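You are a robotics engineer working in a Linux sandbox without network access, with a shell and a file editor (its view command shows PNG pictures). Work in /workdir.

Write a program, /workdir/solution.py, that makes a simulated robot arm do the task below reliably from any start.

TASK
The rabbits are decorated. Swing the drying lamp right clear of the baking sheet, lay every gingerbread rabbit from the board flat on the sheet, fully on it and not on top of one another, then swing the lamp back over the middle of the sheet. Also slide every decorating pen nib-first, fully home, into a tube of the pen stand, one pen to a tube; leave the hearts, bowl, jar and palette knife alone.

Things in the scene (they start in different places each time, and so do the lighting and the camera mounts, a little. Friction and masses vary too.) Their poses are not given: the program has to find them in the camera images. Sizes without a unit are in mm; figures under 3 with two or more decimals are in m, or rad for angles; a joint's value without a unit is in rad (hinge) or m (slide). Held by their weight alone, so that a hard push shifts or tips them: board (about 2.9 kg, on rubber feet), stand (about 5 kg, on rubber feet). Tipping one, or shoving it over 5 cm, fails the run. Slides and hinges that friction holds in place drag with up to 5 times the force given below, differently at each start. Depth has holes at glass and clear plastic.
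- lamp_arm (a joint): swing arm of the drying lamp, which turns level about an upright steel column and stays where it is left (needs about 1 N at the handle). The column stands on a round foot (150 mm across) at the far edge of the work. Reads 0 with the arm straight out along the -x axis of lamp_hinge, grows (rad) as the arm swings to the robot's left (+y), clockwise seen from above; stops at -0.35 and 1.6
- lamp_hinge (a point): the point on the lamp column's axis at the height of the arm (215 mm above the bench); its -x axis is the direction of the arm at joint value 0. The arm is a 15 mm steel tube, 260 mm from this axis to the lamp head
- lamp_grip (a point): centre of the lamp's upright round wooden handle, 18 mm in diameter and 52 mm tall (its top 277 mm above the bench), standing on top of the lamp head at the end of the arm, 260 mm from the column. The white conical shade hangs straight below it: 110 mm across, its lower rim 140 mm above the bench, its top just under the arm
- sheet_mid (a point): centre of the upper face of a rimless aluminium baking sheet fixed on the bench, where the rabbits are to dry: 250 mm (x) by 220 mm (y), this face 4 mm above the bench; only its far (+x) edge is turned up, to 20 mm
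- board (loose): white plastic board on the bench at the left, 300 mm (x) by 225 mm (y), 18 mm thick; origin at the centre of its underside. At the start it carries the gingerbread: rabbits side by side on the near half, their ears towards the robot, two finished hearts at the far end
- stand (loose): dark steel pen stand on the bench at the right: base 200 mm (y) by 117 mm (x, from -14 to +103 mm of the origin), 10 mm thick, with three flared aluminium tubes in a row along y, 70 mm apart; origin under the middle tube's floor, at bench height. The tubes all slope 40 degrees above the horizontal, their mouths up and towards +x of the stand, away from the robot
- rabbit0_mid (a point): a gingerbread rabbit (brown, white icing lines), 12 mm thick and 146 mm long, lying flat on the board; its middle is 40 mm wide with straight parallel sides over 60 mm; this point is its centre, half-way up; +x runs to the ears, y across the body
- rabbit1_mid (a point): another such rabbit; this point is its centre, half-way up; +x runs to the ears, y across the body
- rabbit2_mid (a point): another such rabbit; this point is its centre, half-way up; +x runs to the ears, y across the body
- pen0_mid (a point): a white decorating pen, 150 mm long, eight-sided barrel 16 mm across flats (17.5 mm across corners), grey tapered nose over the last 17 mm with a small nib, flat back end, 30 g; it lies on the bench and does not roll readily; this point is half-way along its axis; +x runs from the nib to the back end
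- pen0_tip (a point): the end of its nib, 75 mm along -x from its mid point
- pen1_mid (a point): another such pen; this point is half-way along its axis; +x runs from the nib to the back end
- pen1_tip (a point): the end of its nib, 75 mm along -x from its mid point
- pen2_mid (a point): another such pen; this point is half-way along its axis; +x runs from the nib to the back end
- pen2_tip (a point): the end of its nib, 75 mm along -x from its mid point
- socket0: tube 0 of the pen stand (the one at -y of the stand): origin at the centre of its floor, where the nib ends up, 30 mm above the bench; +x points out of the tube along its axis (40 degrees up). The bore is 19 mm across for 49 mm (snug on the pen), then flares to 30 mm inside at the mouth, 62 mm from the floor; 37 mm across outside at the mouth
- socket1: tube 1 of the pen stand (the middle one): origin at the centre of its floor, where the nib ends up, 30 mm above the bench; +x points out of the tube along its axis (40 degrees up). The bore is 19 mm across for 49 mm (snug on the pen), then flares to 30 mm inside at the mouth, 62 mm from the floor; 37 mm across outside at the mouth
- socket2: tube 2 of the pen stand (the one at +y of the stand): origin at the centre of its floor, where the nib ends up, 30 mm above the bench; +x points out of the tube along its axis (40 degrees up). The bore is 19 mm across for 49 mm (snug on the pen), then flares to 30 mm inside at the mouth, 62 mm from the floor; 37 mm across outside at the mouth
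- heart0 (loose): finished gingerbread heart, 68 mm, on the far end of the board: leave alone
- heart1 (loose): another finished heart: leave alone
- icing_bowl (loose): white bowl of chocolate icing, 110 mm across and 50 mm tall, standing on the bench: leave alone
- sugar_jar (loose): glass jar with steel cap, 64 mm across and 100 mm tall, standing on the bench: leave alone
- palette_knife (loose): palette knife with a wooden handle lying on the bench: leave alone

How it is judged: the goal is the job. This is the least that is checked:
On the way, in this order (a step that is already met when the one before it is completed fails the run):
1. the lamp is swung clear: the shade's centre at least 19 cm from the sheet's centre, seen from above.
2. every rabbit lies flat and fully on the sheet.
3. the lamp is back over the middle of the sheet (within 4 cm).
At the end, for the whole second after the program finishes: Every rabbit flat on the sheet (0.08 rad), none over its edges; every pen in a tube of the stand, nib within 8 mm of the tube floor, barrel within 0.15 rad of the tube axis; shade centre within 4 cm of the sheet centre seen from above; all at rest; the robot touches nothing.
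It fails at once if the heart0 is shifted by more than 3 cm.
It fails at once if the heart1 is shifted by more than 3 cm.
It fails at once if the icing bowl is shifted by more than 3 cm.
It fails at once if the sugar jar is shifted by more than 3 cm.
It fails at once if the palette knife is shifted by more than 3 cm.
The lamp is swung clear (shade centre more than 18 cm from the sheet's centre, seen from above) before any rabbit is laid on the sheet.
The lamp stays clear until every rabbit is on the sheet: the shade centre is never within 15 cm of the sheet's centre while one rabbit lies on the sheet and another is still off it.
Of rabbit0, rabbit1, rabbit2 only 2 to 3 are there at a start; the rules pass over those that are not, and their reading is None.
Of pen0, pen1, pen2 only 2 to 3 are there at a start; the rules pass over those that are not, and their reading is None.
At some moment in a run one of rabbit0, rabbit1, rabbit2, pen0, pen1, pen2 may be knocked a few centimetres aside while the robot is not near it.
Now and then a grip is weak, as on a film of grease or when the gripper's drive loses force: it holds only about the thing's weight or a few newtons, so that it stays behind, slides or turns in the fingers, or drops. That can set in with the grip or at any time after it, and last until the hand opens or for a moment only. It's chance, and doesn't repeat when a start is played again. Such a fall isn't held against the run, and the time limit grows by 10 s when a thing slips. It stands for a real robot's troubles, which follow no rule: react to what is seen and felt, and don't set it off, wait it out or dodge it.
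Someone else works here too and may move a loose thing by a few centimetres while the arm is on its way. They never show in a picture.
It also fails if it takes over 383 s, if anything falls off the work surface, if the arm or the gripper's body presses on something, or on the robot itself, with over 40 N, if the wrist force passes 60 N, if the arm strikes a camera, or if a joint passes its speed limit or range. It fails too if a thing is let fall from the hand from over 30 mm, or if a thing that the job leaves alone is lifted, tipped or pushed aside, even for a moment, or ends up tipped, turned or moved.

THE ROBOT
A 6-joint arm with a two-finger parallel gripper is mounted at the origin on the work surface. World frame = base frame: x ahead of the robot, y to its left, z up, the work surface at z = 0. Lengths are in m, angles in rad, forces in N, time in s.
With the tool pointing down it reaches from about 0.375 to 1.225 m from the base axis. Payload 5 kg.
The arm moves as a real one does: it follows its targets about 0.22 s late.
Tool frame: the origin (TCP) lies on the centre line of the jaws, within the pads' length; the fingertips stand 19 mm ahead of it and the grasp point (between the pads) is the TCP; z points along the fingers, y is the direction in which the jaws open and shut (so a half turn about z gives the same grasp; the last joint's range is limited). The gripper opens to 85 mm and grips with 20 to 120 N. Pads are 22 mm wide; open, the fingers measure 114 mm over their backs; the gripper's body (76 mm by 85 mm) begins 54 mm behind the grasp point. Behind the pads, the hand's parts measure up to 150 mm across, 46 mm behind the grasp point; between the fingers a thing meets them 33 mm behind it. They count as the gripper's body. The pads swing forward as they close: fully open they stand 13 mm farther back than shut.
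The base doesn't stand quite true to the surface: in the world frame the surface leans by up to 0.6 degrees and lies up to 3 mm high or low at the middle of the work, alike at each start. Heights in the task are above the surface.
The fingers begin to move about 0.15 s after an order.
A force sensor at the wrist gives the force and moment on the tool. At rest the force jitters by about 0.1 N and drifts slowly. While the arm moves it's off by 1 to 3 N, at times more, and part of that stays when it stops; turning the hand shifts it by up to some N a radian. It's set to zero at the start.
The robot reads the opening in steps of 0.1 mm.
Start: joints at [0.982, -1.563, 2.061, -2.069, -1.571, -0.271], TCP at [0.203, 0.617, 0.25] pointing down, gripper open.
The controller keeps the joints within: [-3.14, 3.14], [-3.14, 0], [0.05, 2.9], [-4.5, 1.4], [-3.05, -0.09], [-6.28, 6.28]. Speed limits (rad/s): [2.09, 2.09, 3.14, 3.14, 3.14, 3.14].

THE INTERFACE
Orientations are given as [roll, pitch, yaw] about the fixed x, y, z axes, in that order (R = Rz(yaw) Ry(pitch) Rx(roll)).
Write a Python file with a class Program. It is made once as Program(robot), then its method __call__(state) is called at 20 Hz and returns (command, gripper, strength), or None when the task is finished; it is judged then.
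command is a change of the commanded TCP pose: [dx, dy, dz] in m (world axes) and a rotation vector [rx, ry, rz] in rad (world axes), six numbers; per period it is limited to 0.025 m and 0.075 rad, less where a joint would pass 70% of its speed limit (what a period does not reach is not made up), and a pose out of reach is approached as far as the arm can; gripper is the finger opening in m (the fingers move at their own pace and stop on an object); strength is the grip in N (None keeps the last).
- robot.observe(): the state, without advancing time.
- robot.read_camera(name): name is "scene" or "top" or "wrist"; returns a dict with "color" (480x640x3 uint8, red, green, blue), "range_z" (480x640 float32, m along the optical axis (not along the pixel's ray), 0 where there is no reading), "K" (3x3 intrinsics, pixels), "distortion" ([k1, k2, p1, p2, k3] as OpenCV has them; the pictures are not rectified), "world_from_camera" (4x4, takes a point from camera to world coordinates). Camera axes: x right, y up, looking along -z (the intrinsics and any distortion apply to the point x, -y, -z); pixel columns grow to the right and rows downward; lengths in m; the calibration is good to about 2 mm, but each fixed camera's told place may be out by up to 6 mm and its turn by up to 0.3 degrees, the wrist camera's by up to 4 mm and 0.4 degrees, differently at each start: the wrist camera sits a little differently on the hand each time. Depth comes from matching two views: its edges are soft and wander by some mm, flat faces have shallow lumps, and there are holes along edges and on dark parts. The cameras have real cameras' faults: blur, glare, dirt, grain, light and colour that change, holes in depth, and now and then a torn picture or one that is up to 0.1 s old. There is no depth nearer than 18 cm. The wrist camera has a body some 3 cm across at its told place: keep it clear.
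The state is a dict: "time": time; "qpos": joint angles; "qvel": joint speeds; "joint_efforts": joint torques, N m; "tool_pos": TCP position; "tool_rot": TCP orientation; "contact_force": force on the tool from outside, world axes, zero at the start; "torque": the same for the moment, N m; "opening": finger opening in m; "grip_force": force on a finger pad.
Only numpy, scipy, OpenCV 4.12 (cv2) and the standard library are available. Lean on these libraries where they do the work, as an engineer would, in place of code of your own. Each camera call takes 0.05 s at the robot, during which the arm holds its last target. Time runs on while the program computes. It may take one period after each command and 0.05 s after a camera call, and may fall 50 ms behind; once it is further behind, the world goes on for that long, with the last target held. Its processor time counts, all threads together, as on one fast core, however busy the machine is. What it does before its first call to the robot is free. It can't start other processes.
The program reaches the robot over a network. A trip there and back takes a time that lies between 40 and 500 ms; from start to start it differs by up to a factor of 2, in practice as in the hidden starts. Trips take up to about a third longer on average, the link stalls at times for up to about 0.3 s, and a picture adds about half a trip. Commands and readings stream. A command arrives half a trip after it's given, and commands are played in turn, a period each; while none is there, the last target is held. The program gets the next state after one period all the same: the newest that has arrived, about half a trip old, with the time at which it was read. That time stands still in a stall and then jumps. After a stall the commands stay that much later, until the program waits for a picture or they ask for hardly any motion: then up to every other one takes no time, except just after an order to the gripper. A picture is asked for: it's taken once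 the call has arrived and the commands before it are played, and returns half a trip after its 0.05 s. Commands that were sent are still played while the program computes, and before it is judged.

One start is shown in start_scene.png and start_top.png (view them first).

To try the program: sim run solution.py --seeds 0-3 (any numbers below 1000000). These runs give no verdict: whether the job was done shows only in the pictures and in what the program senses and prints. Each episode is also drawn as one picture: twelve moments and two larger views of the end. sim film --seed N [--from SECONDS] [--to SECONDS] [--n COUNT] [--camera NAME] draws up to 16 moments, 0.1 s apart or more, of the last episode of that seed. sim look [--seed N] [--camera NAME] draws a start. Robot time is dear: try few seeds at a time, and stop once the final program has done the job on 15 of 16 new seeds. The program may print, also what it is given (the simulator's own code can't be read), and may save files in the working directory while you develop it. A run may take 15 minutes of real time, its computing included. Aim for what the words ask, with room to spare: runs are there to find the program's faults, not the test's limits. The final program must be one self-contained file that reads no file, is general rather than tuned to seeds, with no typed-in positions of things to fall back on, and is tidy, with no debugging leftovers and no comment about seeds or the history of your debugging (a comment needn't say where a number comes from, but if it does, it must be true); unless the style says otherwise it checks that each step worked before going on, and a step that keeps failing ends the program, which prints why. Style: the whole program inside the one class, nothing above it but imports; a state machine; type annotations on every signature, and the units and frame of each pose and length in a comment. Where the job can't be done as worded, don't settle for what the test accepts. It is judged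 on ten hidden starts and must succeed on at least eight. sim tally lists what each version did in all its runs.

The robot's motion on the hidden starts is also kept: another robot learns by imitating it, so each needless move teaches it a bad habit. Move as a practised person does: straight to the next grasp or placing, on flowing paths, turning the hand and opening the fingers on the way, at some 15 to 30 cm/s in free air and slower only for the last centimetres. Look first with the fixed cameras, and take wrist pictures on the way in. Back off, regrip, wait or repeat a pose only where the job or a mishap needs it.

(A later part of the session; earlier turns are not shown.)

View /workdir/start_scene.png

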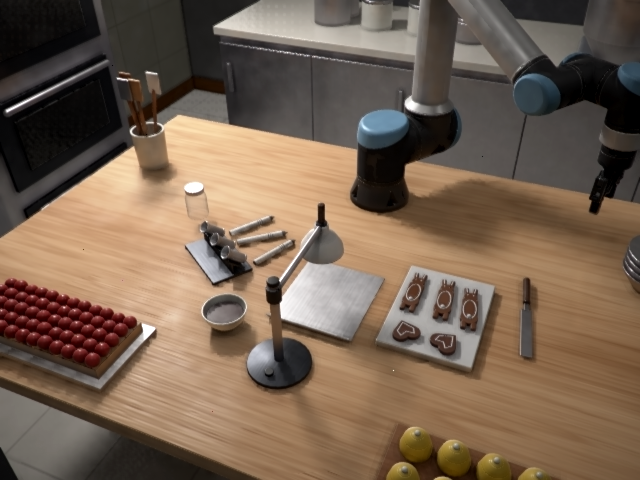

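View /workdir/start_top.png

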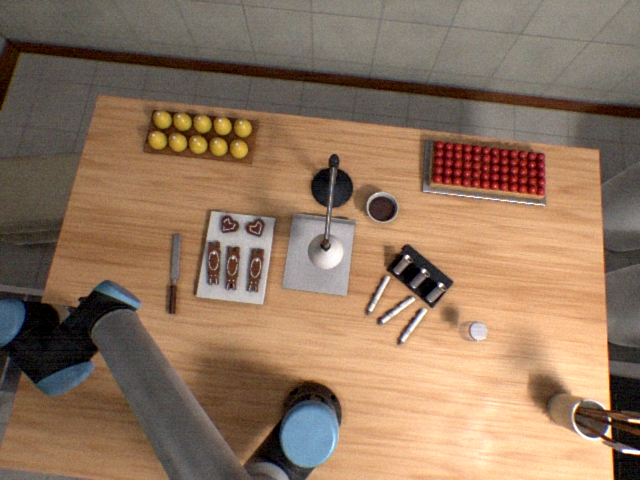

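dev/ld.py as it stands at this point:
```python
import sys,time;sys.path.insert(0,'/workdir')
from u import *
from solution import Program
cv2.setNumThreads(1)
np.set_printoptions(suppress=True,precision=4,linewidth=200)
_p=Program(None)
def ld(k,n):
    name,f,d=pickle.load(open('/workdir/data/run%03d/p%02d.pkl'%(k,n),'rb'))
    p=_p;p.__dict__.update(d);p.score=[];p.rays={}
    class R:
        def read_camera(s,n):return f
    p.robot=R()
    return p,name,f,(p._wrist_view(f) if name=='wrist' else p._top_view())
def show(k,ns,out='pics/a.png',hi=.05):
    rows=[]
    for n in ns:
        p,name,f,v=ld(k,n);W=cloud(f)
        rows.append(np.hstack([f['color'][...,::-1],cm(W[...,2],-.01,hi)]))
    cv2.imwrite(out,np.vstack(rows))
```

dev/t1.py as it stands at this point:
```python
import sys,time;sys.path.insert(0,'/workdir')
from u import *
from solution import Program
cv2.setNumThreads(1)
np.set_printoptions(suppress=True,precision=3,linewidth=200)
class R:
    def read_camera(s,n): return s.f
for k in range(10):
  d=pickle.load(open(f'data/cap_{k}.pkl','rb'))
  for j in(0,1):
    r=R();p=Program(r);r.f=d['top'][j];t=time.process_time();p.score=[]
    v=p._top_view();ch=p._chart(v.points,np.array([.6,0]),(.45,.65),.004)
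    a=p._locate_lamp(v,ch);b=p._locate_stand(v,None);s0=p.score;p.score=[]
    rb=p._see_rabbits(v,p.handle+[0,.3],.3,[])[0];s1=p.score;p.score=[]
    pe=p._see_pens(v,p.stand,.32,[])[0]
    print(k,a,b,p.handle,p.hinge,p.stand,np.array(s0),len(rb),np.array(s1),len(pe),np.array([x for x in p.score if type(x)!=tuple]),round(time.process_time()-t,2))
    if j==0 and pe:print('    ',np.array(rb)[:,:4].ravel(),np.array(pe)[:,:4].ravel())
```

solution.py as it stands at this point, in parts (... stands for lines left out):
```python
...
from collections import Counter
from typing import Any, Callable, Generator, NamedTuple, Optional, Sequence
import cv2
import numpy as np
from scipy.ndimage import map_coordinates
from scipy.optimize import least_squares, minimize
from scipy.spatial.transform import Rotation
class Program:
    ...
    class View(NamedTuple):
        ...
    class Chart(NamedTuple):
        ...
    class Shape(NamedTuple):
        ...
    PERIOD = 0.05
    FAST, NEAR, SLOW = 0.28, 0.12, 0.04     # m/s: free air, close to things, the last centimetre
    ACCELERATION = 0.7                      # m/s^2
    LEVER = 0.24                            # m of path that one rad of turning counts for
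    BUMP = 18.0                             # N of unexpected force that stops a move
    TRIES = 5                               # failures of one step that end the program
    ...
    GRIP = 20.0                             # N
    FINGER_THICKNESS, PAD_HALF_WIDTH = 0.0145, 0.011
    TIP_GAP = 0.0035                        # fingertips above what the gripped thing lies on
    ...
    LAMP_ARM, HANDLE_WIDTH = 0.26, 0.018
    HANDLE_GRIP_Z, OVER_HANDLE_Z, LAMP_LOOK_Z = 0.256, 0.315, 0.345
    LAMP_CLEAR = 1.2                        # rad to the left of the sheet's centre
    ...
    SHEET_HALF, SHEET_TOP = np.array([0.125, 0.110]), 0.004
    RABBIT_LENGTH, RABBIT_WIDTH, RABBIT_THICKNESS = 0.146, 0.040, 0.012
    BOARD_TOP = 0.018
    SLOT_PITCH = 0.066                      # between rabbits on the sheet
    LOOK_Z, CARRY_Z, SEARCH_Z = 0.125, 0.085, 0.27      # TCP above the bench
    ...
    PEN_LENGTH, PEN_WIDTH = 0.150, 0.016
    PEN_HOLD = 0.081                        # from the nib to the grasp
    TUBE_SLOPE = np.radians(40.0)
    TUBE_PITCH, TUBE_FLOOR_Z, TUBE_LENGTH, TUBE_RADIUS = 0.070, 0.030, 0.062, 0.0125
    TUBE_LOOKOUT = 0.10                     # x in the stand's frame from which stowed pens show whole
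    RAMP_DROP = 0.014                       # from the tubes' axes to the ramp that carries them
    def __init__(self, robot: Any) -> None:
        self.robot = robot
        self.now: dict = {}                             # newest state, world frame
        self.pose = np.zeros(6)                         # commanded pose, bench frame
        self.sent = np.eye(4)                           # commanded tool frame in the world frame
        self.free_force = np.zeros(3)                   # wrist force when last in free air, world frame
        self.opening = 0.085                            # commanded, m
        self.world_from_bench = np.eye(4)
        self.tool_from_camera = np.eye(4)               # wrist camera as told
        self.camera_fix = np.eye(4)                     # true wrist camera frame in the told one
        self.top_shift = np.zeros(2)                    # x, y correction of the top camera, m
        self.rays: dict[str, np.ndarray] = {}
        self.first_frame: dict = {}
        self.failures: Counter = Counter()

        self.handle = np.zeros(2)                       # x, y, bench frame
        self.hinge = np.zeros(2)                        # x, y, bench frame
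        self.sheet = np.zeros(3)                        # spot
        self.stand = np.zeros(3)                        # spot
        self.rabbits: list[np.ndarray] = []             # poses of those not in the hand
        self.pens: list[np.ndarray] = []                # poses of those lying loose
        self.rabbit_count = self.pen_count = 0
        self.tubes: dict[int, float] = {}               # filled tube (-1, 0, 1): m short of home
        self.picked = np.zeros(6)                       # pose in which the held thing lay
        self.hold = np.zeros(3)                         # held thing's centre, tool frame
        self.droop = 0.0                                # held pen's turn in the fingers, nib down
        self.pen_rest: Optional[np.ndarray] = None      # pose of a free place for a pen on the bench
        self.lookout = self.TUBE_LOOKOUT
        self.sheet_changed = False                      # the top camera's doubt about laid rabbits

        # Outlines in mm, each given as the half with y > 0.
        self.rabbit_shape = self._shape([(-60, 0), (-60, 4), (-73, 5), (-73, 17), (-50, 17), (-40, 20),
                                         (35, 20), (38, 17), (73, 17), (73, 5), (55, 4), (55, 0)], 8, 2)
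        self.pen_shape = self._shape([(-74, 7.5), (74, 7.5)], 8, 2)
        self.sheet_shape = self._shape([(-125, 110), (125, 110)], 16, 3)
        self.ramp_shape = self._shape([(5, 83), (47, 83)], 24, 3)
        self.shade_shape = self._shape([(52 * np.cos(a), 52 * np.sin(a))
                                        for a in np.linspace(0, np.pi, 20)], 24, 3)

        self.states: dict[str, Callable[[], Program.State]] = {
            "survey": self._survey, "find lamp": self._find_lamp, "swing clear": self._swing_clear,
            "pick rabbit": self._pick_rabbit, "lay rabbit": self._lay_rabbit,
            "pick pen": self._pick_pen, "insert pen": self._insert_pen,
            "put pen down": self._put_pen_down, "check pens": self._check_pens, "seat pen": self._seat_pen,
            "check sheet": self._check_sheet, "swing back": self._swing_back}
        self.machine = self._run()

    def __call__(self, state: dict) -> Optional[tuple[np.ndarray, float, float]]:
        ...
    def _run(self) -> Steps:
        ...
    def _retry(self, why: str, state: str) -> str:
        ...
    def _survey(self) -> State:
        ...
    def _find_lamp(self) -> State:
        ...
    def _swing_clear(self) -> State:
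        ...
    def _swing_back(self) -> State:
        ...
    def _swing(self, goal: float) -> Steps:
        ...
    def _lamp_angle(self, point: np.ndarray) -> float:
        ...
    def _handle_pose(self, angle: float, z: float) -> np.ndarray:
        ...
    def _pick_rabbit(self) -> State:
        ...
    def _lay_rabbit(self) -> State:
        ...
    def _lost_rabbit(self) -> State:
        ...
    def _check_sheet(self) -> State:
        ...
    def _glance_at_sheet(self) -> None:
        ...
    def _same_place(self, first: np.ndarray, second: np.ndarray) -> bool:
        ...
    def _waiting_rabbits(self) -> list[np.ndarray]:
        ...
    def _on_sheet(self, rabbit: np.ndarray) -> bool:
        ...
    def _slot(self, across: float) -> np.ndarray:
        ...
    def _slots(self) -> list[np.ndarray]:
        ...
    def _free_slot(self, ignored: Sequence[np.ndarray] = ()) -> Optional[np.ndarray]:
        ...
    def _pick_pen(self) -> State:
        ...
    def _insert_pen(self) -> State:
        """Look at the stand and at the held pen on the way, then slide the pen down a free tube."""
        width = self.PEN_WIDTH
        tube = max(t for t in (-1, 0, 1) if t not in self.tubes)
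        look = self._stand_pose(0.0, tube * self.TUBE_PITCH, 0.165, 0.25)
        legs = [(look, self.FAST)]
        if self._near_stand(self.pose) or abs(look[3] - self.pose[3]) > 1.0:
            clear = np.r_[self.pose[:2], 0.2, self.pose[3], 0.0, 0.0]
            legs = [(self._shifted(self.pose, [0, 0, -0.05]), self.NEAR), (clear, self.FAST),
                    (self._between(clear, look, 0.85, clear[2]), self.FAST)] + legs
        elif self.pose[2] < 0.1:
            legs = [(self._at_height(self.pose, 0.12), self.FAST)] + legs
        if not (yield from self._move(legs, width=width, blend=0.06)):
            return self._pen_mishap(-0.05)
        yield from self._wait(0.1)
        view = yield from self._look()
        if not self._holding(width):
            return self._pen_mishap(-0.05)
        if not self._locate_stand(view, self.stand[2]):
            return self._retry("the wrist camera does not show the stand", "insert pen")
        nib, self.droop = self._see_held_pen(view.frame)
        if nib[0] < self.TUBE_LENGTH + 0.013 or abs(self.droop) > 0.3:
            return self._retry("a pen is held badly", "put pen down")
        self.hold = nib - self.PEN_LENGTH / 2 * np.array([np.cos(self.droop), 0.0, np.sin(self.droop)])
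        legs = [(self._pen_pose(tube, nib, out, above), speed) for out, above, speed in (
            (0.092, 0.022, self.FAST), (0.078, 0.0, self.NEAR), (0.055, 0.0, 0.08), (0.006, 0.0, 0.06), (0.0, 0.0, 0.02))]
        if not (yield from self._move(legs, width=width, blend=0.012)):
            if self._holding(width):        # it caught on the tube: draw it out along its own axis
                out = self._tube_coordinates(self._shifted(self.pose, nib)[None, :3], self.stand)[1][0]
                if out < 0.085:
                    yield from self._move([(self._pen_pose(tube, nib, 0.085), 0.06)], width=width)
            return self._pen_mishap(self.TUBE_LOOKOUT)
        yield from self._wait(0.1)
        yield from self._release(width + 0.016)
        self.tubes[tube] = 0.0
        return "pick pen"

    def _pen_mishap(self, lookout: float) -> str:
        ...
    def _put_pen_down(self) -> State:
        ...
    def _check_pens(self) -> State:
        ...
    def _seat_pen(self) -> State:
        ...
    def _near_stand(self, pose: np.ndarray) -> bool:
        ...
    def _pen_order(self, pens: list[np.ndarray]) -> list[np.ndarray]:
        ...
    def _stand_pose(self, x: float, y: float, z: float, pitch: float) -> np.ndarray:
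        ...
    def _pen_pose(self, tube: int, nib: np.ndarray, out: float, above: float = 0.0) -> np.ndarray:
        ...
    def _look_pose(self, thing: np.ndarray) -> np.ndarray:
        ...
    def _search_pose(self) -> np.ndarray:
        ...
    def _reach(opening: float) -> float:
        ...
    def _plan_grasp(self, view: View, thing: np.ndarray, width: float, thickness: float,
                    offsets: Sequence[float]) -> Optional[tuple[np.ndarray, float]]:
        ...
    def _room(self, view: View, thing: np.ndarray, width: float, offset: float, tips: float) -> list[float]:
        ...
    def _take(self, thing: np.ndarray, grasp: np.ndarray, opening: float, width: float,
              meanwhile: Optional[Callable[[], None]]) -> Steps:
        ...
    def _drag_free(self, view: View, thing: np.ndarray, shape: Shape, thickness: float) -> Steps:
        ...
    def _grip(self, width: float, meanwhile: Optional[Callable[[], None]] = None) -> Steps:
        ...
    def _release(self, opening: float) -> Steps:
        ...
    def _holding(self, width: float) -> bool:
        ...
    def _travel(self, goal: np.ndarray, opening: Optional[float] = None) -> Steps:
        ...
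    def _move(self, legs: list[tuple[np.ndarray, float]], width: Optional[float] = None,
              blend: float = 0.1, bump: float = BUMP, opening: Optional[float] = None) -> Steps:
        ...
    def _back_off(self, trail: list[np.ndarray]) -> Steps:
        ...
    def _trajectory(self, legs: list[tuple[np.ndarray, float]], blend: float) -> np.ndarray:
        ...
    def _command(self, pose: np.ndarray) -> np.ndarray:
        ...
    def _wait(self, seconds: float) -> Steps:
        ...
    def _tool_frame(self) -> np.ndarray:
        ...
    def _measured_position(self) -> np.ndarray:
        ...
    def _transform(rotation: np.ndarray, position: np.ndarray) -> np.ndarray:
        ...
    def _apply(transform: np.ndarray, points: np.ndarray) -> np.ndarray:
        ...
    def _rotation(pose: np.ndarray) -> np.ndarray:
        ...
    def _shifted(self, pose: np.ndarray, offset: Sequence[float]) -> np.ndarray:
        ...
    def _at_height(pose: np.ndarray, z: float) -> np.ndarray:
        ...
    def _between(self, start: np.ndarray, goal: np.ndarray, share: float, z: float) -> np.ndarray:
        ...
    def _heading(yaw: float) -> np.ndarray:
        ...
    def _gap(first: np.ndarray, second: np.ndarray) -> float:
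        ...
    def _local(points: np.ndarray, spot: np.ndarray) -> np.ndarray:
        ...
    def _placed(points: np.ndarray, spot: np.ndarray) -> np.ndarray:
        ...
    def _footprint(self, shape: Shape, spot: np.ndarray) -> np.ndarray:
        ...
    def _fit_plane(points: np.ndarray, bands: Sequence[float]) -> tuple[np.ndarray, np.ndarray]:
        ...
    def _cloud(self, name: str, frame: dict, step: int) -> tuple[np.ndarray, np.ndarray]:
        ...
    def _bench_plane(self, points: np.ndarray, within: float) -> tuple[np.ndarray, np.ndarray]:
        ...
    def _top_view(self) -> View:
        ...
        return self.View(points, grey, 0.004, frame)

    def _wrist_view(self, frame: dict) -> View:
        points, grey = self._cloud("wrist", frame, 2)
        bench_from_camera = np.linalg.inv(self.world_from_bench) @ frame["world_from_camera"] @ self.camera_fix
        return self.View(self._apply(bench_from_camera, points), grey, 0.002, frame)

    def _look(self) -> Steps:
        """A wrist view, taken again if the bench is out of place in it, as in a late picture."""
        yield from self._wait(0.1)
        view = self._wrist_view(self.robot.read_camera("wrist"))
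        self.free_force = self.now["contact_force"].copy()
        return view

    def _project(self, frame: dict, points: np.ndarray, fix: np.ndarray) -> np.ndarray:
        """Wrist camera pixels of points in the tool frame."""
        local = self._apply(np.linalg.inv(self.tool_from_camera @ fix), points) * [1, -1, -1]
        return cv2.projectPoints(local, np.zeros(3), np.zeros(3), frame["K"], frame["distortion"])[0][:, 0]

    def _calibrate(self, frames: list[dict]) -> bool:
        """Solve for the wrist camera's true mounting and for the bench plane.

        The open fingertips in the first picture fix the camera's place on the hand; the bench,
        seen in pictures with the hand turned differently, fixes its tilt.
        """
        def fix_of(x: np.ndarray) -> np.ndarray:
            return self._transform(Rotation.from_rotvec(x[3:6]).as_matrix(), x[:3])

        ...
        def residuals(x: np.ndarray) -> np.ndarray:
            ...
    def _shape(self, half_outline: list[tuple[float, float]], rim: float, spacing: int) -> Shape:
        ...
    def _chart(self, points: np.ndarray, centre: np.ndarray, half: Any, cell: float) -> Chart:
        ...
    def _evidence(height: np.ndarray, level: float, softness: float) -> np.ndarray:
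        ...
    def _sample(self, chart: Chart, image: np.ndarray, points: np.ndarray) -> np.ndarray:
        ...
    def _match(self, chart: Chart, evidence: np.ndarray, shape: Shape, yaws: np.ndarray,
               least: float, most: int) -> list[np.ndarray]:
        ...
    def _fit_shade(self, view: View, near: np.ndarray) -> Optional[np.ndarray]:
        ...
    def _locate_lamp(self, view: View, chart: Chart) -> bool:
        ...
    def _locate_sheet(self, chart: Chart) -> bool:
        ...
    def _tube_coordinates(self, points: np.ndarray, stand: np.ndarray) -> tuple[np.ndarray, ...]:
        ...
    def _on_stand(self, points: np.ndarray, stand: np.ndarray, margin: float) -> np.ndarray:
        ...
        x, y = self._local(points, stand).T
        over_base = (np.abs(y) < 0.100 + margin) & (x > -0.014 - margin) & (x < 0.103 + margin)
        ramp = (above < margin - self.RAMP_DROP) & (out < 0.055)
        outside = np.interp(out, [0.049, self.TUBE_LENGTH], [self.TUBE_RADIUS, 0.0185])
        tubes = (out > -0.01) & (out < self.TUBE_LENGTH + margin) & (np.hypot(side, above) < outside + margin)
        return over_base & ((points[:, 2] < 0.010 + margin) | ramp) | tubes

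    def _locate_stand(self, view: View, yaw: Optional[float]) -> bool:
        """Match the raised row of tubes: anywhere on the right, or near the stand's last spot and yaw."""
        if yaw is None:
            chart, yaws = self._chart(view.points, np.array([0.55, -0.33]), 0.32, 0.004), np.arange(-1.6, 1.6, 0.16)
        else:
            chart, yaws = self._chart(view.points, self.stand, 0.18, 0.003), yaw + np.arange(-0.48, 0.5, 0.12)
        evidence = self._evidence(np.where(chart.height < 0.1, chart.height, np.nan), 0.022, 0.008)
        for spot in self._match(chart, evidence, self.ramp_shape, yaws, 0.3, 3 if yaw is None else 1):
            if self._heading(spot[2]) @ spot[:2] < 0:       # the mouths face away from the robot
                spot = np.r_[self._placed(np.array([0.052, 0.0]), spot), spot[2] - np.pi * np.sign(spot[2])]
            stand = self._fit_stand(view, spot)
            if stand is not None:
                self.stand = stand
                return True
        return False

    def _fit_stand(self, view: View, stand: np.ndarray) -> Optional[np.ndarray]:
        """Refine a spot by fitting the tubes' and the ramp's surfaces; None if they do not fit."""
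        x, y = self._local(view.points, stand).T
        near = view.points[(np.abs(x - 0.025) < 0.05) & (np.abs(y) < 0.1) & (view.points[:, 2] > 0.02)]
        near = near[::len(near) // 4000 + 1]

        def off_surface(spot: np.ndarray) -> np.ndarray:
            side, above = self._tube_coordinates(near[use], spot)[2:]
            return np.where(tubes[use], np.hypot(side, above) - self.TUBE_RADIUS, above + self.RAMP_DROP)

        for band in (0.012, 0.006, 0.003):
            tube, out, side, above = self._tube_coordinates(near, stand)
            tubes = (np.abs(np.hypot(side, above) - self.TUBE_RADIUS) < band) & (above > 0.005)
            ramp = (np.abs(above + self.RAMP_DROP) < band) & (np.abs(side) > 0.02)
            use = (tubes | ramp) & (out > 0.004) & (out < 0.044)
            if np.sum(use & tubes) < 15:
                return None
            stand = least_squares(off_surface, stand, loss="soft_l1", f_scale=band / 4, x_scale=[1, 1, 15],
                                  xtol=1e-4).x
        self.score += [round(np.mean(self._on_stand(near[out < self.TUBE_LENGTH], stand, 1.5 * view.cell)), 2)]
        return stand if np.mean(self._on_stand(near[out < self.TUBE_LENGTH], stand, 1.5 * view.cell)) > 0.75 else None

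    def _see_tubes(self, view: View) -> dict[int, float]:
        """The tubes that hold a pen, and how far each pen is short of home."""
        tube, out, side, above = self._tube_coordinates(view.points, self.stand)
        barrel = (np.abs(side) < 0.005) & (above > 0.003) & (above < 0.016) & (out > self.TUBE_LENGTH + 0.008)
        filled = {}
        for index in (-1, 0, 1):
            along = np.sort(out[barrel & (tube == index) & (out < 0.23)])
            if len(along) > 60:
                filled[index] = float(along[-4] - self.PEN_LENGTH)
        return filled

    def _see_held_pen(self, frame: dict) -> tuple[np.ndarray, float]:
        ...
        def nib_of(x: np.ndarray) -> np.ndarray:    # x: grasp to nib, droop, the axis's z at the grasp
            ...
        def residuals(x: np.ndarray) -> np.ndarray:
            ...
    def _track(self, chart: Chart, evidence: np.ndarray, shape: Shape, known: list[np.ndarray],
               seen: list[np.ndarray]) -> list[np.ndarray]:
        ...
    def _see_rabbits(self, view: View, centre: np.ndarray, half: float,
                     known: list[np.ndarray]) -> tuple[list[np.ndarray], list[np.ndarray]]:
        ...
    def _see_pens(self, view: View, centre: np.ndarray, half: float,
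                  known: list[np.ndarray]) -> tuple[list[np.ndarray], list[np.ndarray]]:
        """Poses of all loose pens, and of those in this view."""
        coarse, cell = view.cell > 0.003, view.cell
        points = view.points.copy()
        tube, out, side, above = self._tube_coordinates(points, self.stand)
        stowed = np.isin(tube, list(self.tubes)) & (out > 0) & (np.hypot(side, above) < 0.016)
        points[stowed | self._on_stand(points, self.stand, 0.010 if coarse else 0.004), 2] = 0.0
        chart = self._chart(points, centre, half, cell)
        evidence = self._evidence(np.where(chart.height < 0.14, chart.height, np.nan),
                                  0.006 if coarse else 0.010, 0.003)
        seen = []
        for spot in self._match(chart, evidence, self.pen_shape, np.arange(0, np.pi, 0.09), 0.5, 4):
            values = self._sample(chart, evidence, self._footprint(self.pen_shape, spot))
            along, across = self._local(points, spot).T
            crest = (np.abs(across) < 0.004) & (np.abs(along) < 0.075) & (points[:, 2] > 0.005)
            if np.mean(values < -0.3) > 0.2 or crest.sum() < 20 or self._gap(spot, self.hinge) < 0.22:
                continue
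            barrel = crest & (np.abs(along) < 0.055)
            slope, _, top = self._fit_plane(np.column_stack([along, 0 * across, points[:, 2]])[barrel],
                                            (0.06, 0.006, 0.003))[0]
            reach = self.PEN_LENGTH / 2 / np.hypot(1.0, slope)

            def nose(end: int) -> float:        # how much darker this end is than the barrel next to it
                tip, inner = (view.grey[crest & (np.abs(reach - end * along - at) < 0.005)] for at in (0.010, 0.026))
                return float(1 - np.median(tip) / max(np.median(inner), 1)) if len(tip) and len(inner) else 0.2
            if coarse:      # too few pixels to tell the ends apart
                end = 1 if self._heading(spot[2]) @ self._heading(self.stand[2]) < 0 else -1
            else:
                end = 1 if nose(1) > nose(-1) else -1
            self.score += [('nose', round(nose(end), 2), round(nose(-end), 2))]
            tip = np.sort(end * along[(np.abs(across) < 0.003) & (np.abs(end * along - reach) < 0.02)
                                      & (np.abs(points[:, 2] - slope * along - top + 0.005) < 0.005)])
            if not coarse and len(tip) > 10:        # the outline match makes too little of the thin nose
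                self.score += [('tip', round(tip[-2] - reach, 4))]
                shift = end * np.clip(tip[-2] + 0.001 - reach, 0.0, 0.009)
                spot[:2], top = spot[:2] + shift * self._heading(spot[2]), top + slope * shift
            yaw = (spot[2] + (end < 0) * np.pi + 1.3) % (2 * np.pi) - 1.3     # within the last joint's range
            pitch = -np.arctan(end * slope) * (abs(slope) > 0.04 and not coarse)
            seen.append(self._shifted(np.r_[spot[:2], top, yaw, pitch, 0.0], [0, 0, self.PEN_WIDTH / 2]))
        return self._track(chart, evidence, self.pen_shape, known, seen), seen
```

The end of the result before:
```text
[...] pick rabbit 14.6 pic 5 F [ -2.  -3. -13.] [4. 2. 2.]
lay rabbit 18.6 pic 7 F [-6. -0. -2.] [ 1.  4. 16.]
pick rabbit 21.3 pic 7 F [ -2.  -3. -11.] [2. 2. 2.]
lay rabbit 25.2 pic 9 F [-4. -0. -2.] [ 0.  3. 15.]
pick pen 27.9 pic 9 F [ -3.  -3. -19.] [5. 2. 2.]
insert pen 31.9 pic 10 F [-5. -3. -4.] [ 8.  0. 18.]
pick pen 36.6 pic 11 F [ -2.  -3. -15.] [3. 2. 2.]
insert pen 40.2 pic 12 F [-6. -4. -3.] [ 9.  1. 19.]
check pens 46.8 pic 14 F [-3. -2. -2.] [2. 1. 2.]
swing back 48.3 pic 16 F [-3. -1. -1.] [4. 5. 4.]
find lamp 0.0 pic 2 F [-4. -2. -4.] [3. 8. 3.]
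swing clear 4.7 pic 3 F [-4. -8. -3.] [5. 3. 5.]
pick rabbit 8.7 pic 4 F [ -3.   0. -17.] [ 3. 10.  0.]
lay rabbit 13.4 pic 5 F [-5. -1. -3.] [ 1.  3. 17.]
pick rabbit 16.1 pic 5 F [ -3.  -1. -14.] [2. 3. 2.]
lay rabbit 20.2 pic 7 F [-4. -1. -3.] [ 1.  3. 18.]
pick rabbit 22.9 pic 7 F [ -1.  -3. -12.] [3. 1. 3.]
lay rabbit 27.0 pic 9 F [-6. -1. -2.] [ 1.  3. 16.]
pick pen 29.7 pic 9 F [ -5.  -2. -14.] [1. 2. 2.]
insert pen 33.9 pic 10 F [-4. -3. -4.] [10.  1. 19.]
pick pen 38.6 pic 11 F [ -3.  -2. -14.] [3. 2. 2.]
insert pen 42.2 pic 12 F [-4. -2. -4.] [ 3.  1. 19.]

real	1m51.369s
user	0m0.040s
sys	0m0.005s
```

```bash
cd /workdir; python3 - <<'E'
import sys;sys.path.insert(0,'dev')
from ld import *
for k,n in((3,10),(3,12),(2,12),(2,13),(2,14)):
    p,_,f,v=ld(k,n);print(p.stand,p._locate_stand(v,p.stand[2]),p.stand,p.score,p._see_tubes(v))
rows=[]
for k,n in((3,12),(2,14),(0,11)):
    p,_,f,v=ld(k,n);rows.append(np.hstack([f['color'][...,::-1],cm(cloud(f)[...,2],-.01,.14)]))
cv2.imwrite('pics/a.png',np.vstack(rows))
E
```

View /workdir/pics/a.png

View /workdir/pics/film_16_2.png

```text
[ 0.4453 -0.2995 -0.6671] True [ 0.442  -0.2985 -0.6693] [np.float64(0.43), np.float64(0.98)] {}
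[ 0.442  -0.2985 -0.6693] False [ 0.442  -0.2985 -0.6693] [np.float64(0.4), np.float64(0.41)] {1: -0.026886440619350332}
[ 0.4574 -0.2969 -0.5744] False [ 0.4574 -0.2969 -0.5744] [np.float64(0.42), np.float64(0.45)] {1: -0.028135139853362898}
[ 0.4574 -0.2969 -0.5744] True [ 0.4573 -0.2968 -0.5774] [np.float64(0.37), np.float64(0.98)] {1: -0.023027551726150675}
[ 0.4573 -0.2968 -0.5774] True [ 0.4575 -0.2969 -0.5759] [np.float64(0.55), np.float64(0.98)] {0: -0.05338542174286216, 1: -0.057682622215362245}
```

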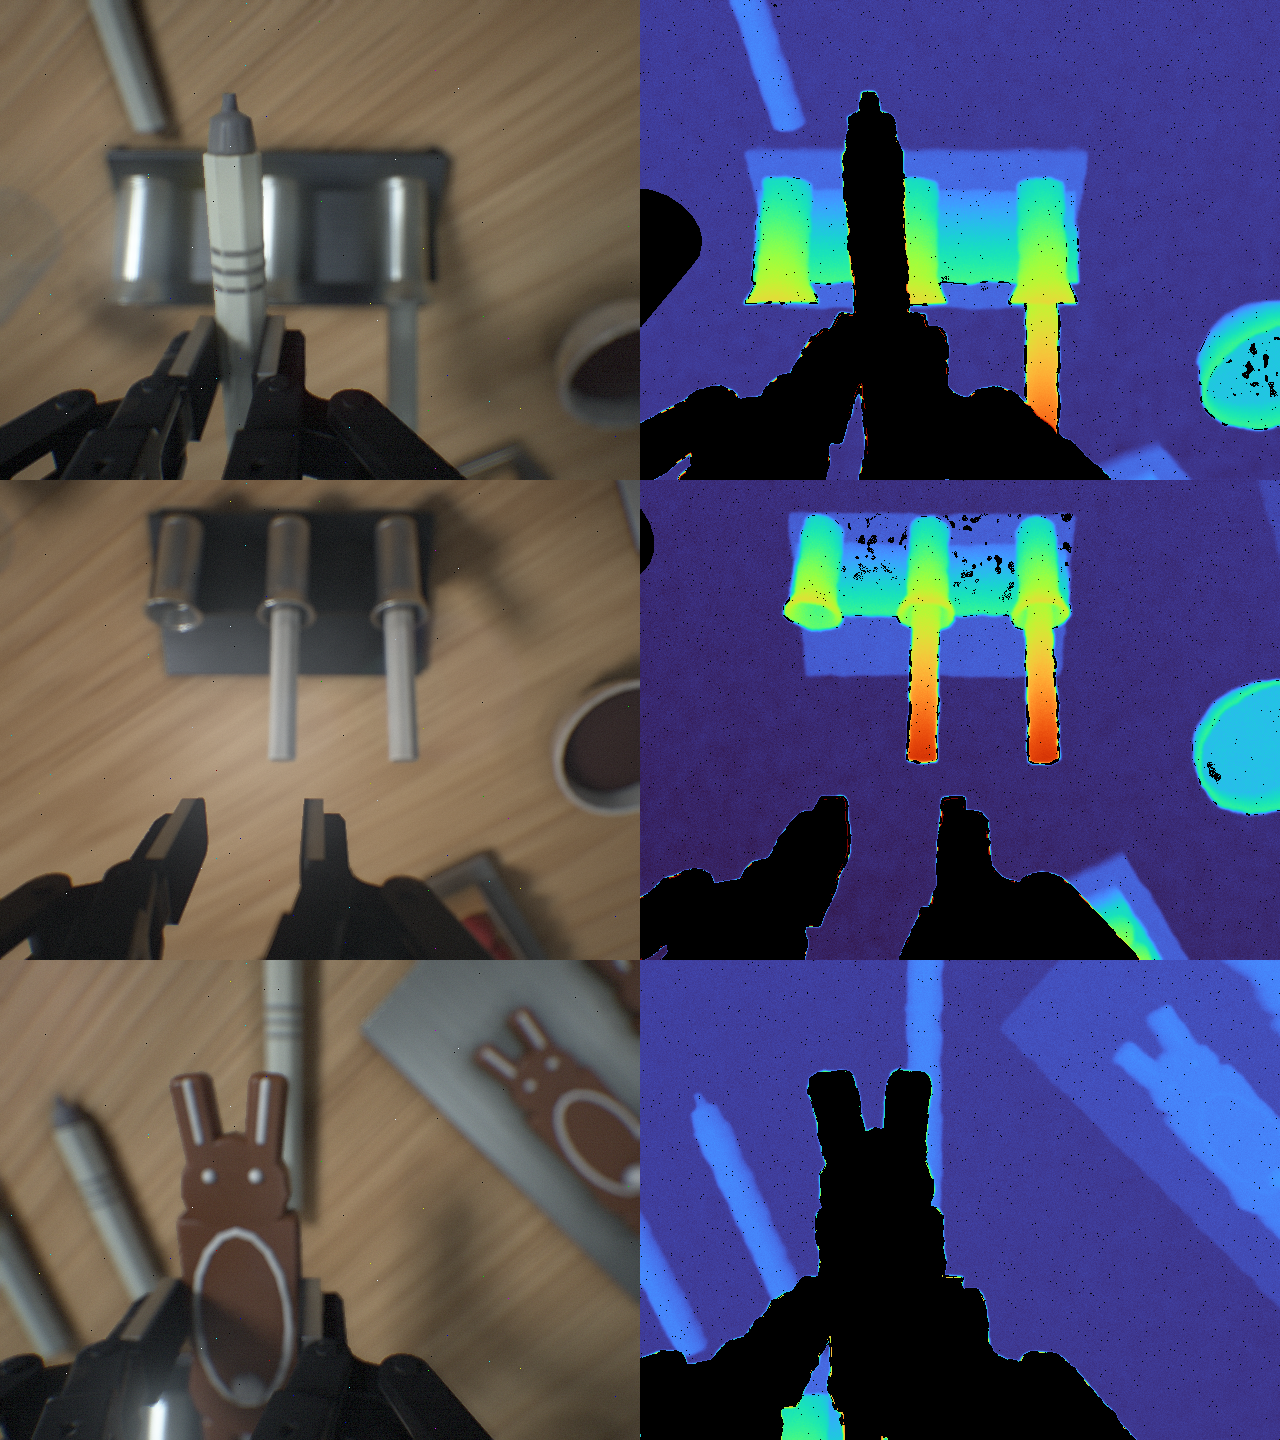

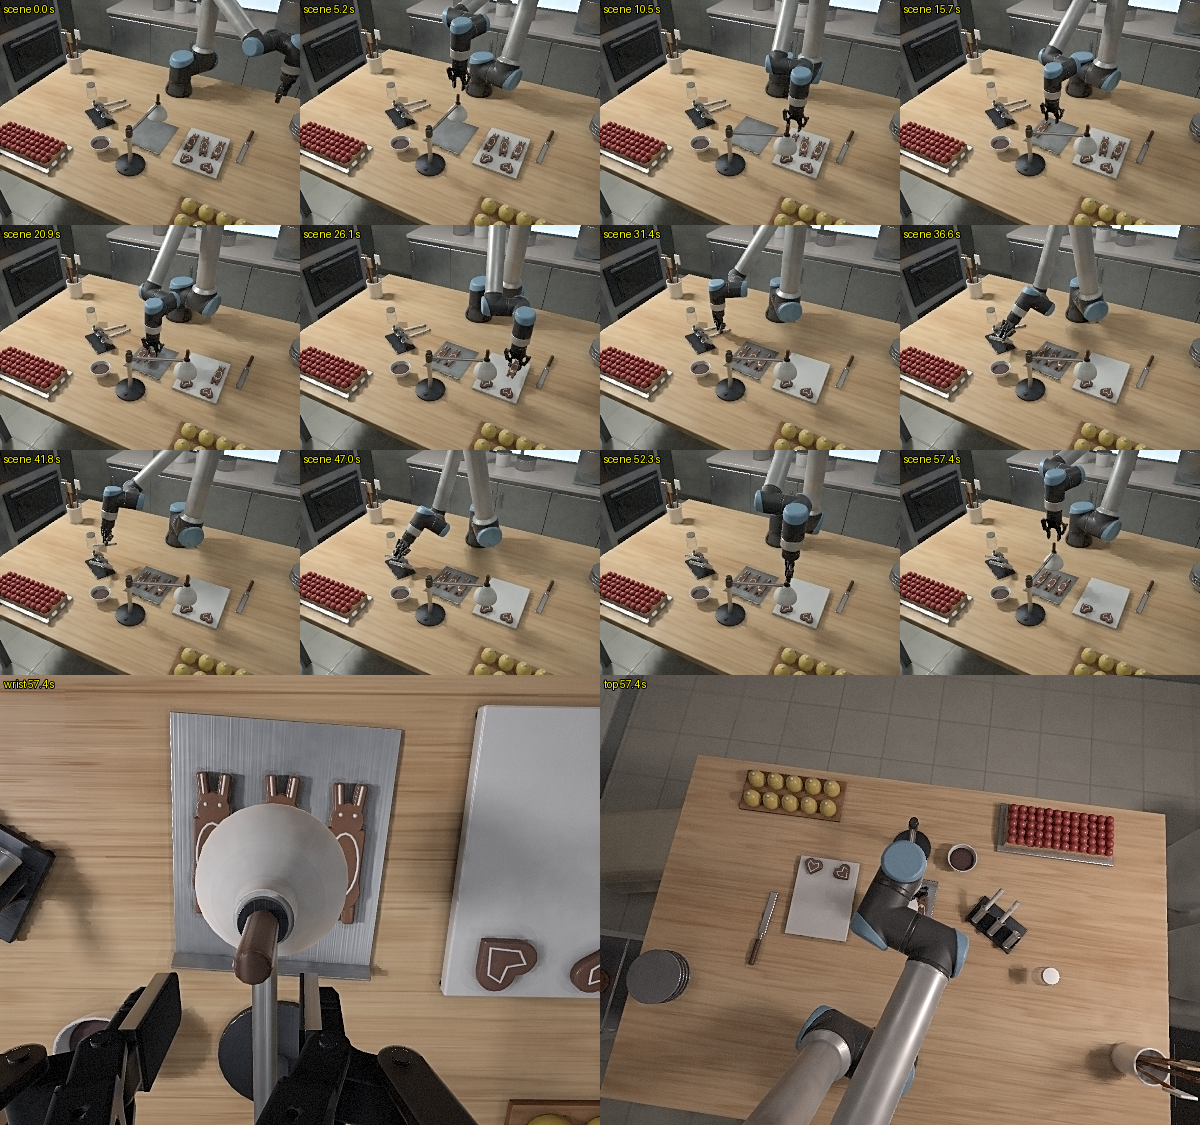

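```bash
cd /workdir; python3 - <<'E'
s=open('solution.py').read()
a=s.index('    def _locate_stand(');b=s.index('    def _fit_stand(')
s=s[:a]+'''    def _locate_stand(self, view: View, yaw: Optional[float]) -> bool:
        """Match the stand's base: anywhere on the right, or near its last spot and this yaw."""
        if yaw is None:
            chart, yaws = self._chart(view.points, np.array([0.55, -0.33]), 0.32, 0.004), np.arange(-1.6, 1.6, 0.12)
        else:
            chart, yaws = self._chart(view.points, self.stand, 0.24, 0.004), yaw + np.arange(-0.48, 0.5, 0.08)
        evidence = self._evidence(np.where(chart.height < 0.09, chart.height, np.nan), 0.0055, 0.003)
        spots = []
        for base in self._match(chart, evidence, self.base_shape, yaws, 0.3, 3 if yaw is None else 1):
            if self._heading(base[2]) @ base[:2] < 0:       # the mouths face away from the robot
                base[2] -= np.pi * np.sign(base[2])
            spots.append(np.r_[self._placed(np.array([-0.0445, 0.0]), base), base[2]])
        for spot in spots + ([] if yaw is None else [self.stand]):
            self.score += [spot]
            stand = self._fit_stand(view, spot)
            if stand is not None:
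                self.stand = stand
                return True
        return False

'''+s[b:]
s=s.replace("self.ramp_shape = self._shape([(5, 83), (47, 83)], 24, 3)","self.base_shape = self._shape([(-58.5, 100), (58.5, 100)], 16, 3)")
s=s.replace("barrel = (np.abs(side) < 0.005) & (above > 0.003) & (above < 0.016) & (out","barrel = (np.hypot(side, above) < 0.018) & (out")
s=s.replace("if len(along) > 60:","if np.sum(along < 0.1) > 30 and np.sum(along > 0.12) > 30:")
s=s.replace("(out > 0) & (np.hypot(side, above) < 0.016)","(out > 0) & (np.hypot(side, above) < 0.02)")
s=s.replace('''        if self._near_stand(self.pose) or abs(look[3] - self.pose[3]) > 1.0:''','''        if self.pose[2] > 0.15:
            pass
        elif self._near_stand(self.pose) or abs(look[3] - self.pose[3]) > 1.0:''')
a=s.index('    def _look(');b=s.index('    def _project(')
s=s[:a]+'''    def _look(self) -> Steps:
        """A wrist view as the arm comes to rest; taken again if it is late or torn, which misplaces the bench."""
        yield from self._wait(0.1)
        for _ in range(3):
            view = self._wrist_view(self.robot.read_camera("wrist"))
            plane, bench = self._bench_plane(view.points, 0.003)
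            low = np.abs(view.points[:, 2]) < 0.012
            print('look', plane[:2].round(4), bench[:, 2].mean().round(4), np.mean(view.points[:, 2] < -0.004).round(3))
            break
        self.now = self.robot.observe()
        self.free_force = self.now["contact_force"].copy()
        if np.abs(self.now["qvel"]).max() < 0.003 and np.linalg.norm(self.now["tool_pos"] - self.sent[:3, 3]) > 0.003:
            self.sent = self._tool_frame()      # the controller cut a command short: make it up in the next one
        return view

'''+s[b:]
open('solution.py','w').write(s)
E
python3 - <<'E'
import sys;sys.path.insert(0,'dev')
from ld import *
for k,n in((1,12),(3,10),(3,12),(2,12),(2,13),(2,14)):
  for d in ([0,0,0],[.03,-.035,.2]):
    p,_,f,v=ld(k,n);p.stand=p.stand+d;print(p._locate_stand(v,p.stand[2]),p.stand,p.score,p._see_tubes(v))
import glob
for k in range(4):
  for n in range(2,len(glob.glob('data/run%03d/p*'%k))):
    p,name,f,v=ld(k,n)
    if name=='wrist':
        pl,b=p._bench_plane(v.points,.003);cam=(np.linalg.inv(p.world_from_bench)@f['world_from_camera'])[:3,3]
        e=cam-(p.pose[:3]+p._rotation(p.pose)@p.tool_from_camera[:3,3])
        print(k,n,p.cur,pl[:2],b[:,2].mean().round(4),np.std(b[:,2]).round(4),len(b),'lag',e)
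E
python3 dev/t1.py | grep -E "True|False" | cut -c1-200
```

```text
True [ 0.4422 -0.2988 -0.6681] [np.float64(0.58), array([ 0.446 , -0.2991, -0.6585]), np.float64(0.98)] {}
True [ 0.4421 -0.2988 -0.667 ] [np.float64(0.58), array([ 0.4462, -0.2989, -0.6616]), np.float64(0.97)] {}
True [ 0.442  -0.2985 -0.6693] [np.float64(0.59), array([ 0.4461, -0.2991, -0.6609]), np.float64(0.98)] {}
True [ 0.442  -0.2985 -0.6693] [np.float64(0.58), array([ 0.4464, -0.2993, -0.6624]), np.float64(0.98)] {}
True [ 0.442  -0.2986 -0.6716] [np.float64(0.58), array([ 0.4445, -0.2998, -0.6203]), np.float64(0.97)] {1: -0.023708640922070617}
True [ 0.442  -0.2985 -0.6709] [np.float64(0.58), array([ 0.4445, -0.2994, -0.6238]), np.float64(0.97)] {1: -0.023653974387908422}
True [ 0.4574 -0.2967 -0.5766] [np.float64(0.56), array([ 0.4604, -0.2966, -0.5504]), np.float64(0.97)] {1: -0.02026292509943234}
True [ 0.4574 -0.2967 -0.5766] [np.float64(0.57), array([ 0.4604, -0.2965, -0.5493]), np.float64(0.97)] {1: -0.020262925100069745}
True [ 0.4574 -0.2969 -0.5768] [np.float64(0.6), array([ 0.4607, -0.2964, -0.5434]), np.float64(0.97)] {1: -0.019784305855458845}
True [ 0.4574 -0.2969 -0.5771] [np.float64(0.59), array([ 0.4607, -0.297 , -0.5381]), np.float64(0.97)] {1: -0.01979373268656051}
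True [ 0.4576 -0.2969 -0.5764] [np.float64(0.75), array([ 0.4572, -0.2978, -0.5619]), np.float64(0.98)] {0: 0.0025074676517866934, 1: 0.07542470868913745}
True [ 0.4576 -0.2969 -0.5758] [np.float64(0.75), array([ 0.4576, -0.2976, -0.5628]), np.float64(0.98)] {0: 0.002498859331686948, 1: 0.07545116710970814}
0 2 find lamp [-0.0017  0.0026] -0.0013 0.0007 1421 lag [-0.0012  0.004   0.    ]
0 3 swing clear [-0.0004 -0.0002] -0.0001 0.0003 1351 lag [ 0.0003 -0.0001 -0.0078]
0 4 swing clear [-0.0004  0.0003] -0.0001 0.0003 1431 lag [ 0.0003 -0.0001 -0.0078]
0 5 swing clear [-0.0007  0.0002] -0.0001 0.0004 1418 lag [ 0.0003 -0.0001 -0.0078]
0 6 pick rabbit [-0.0008  0.0003] 0.0 0.0003 1831 lag [0.006  0.0031 0.0087]
0 7 pick rabbit [-0.0007  0.0004] 0.0001 0.0003 1746 lag [ 0.0018 -0.0089 -0.0005]
0 9 pick rabbit [-0.0014  0.0005] 0.0001 0.0003 1829 lag [ 0.0028 -0.0129 -0.0008]
0 11 pick pen [ 0.0004 -0.0008] 0.0005 0.0003 1831 lag [ 0.0008  0.0061 -0.0006]
1 2 find lamp [-0.0016  0.0028] -0.0013 0.0007 1386 lag [-0.0006  0.0021  0.    ]
1 3 swing clear [0.0004 0.0006] 0.0 0.0003 1576 lag [-0.0058 -0.0024 -0.0001]
1 4 pick rabbit [-0.001   0.0008] 0.0001 0.0003 1761 lag [0.0041 0.0022 0.0061]
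1 5 lay rabbit [-0.0005  0.0001] 0.0002 0.0003 1589 lag [-0.0024  0.0082 -0.0012]
1 6 pick rabbit [-0.0008  0.0008] 0.0002 0.0003 1754 lag [ 0.0026 -0.0132 -0.0008]
1 8 lay rabbit [-0.0008  0.0005] 0.0002 0.0003 1614 lag [-0.0028  0.0123 -0.0017]
1 9 pick rabbit [-0.0014  0.0009] 0.0002 0.0003 1866 lag [ 0.0032 -0.0148 -0.0009]
1 11 pick pen [-0.0001  0.0013] 0.0003 0.0003 1787 lag [ 0.0008  0.0061 -0.0006]
1 12 insert pen [0.0008 0.0005] 0.0004 0.0003 1742 lag [-0.0023  0.0022 -0.0009]
1 13 pick pen [-0.0005  0.0003] 0.0004 0.0003 1838 lag [ 0.0048  0.0024 -0.003 ]
2 2 find lamp [-0.0021  0.0025] -0.002 0.0005 1006 lag [-0.0011  0.004   0.    ]
2 3 swing clear [0.0006 0.0001] 0.0001 0.0003 1503 lag [-0.0065 -0.0025  0.0001]
2 4 pick rabbit [0.0001 0.0007] 0.0003 0.0003 1602 lag [0.0038 0.0018 0.0067]
2 5 pick rabbit [-0.0005  0.0008] 0.0004 0.0003 1717 lag [ 0.0004 -0.0071 -0.0004]
2 7 pick rabbit [-0.0004  0.0006] 0.0004 0.0003 1755 lag [ 0.0009 -0.0136 -0.0008]
2 9 pick pen [ 0.0006 -0.0005] 0.001 0.0003 1863 lag [ 0.0041  0.0108 -0.0008]
2 10 insert pen [ 0.001  -0.0005] 0.0009 0.0003 1747 lag [-0.0076 -0.0027 -0.0014]
2 11 pick pen [ 0.0005 -0.0003] 0.001 0.0003 1824 lag [ 0.0099  0.0098 -0.0045]
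2 12 insert pen [ 0.0003 -0.0002] 0.001 0.0003 1755 lag [-0.0021 -0.0006 -0.0005]
2 13 insert pen [ 0.0009 -0.0003] 0.0009 0.0003 1693 lag [ 0.0008 -0.0006  0.0062]
2 14 check pens [ 0.0008 -0.0003] 0.0007 0.0003 1608 lag [-0.0097  0.0058 -0.0125]
2 16 swing back [0.0002 0.0003] 0.0003 0.0003 1558 lag [0.0009 0.0059 0.    ]
3 2 find lamp [-0.0017  0.0027] -0.0013 0.0007 1368 lag [-0.0006  0.0021  0.    ]
3 3 swing clear [-0.0001  0.0005] -0.0001 0.0003 1462 lag [-0.0059 -0.0024 -0.0002]
3 4 pick rabbit [-0.0006  0.0004] 0.0 0.0003 1825 lag [0.006  0.0031 0.0087]
3 5 pick rabbit [-0.0011  0.0005] 0.0001 0.0003 1803 lag [ 0.0023 -0.0118 -0.0007]
3 7 pick rabbit [-0.0014  0.0006] 0.0001 0.0003 1736 lag [ 0.0019 -0.0085 -0.0005]
3 9 pick pen [-0.     -0.0003] 0.0005 0.0003 1861 lag [ 0.0012  0.0087 -0.0008]
3 10 insert pen [0.0003 0.0006] 0.0005 0.0003 1763 lag [-0.0015  0.0014 -0.0005]
3 11 pick pen [-0.0006  0.0003] 0.0006 0.0003 1840 lag [ 0.0063  0.0033 -0.0039]
3 12 insert pen [0.0008 0.0006] 0.0006 0.0004 1817 lag [-0.002   0.0006 -0.0006]
3 13 insert pen [0.0007 0.0005] 0.0006 0.0004 1799 lag [ 0.0007 -0.0006  0.0057]
3 14 insert pen [0.0007 0.0003] 0.0007 0.0003 1789 lag [ 0.0003 -0.0002  0.0028]
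3 15 insert pen [0.0004 0.0006] 0.0007 0.0003 1783 lag [ 0.0003 -0.0003  0.003 ]
3 16 insert pen [0.0007 0.0005] 0.0006 0.0003 1819 lag [ 0.0003 -0.0003  0.003 ]
Traceback (most recent call last):
  File "/workdir/dev/t1.py", line 16, in <module>
    print(k,a,b,p.handle,p.hinge,p.stand,np.array(s0),len(rb),np.array(s1),len(pe),np.array([x for x in p.score if type(x)!=tuple]),round(time.process_time()-t,2))
                                         ~~~~~~~~^^^^
ValueError: setting an array element with a sequence. The requested array has an inhomogeneous shape after 1 dimensions. The detected shape was (6,) + inhomogeneous part.
```

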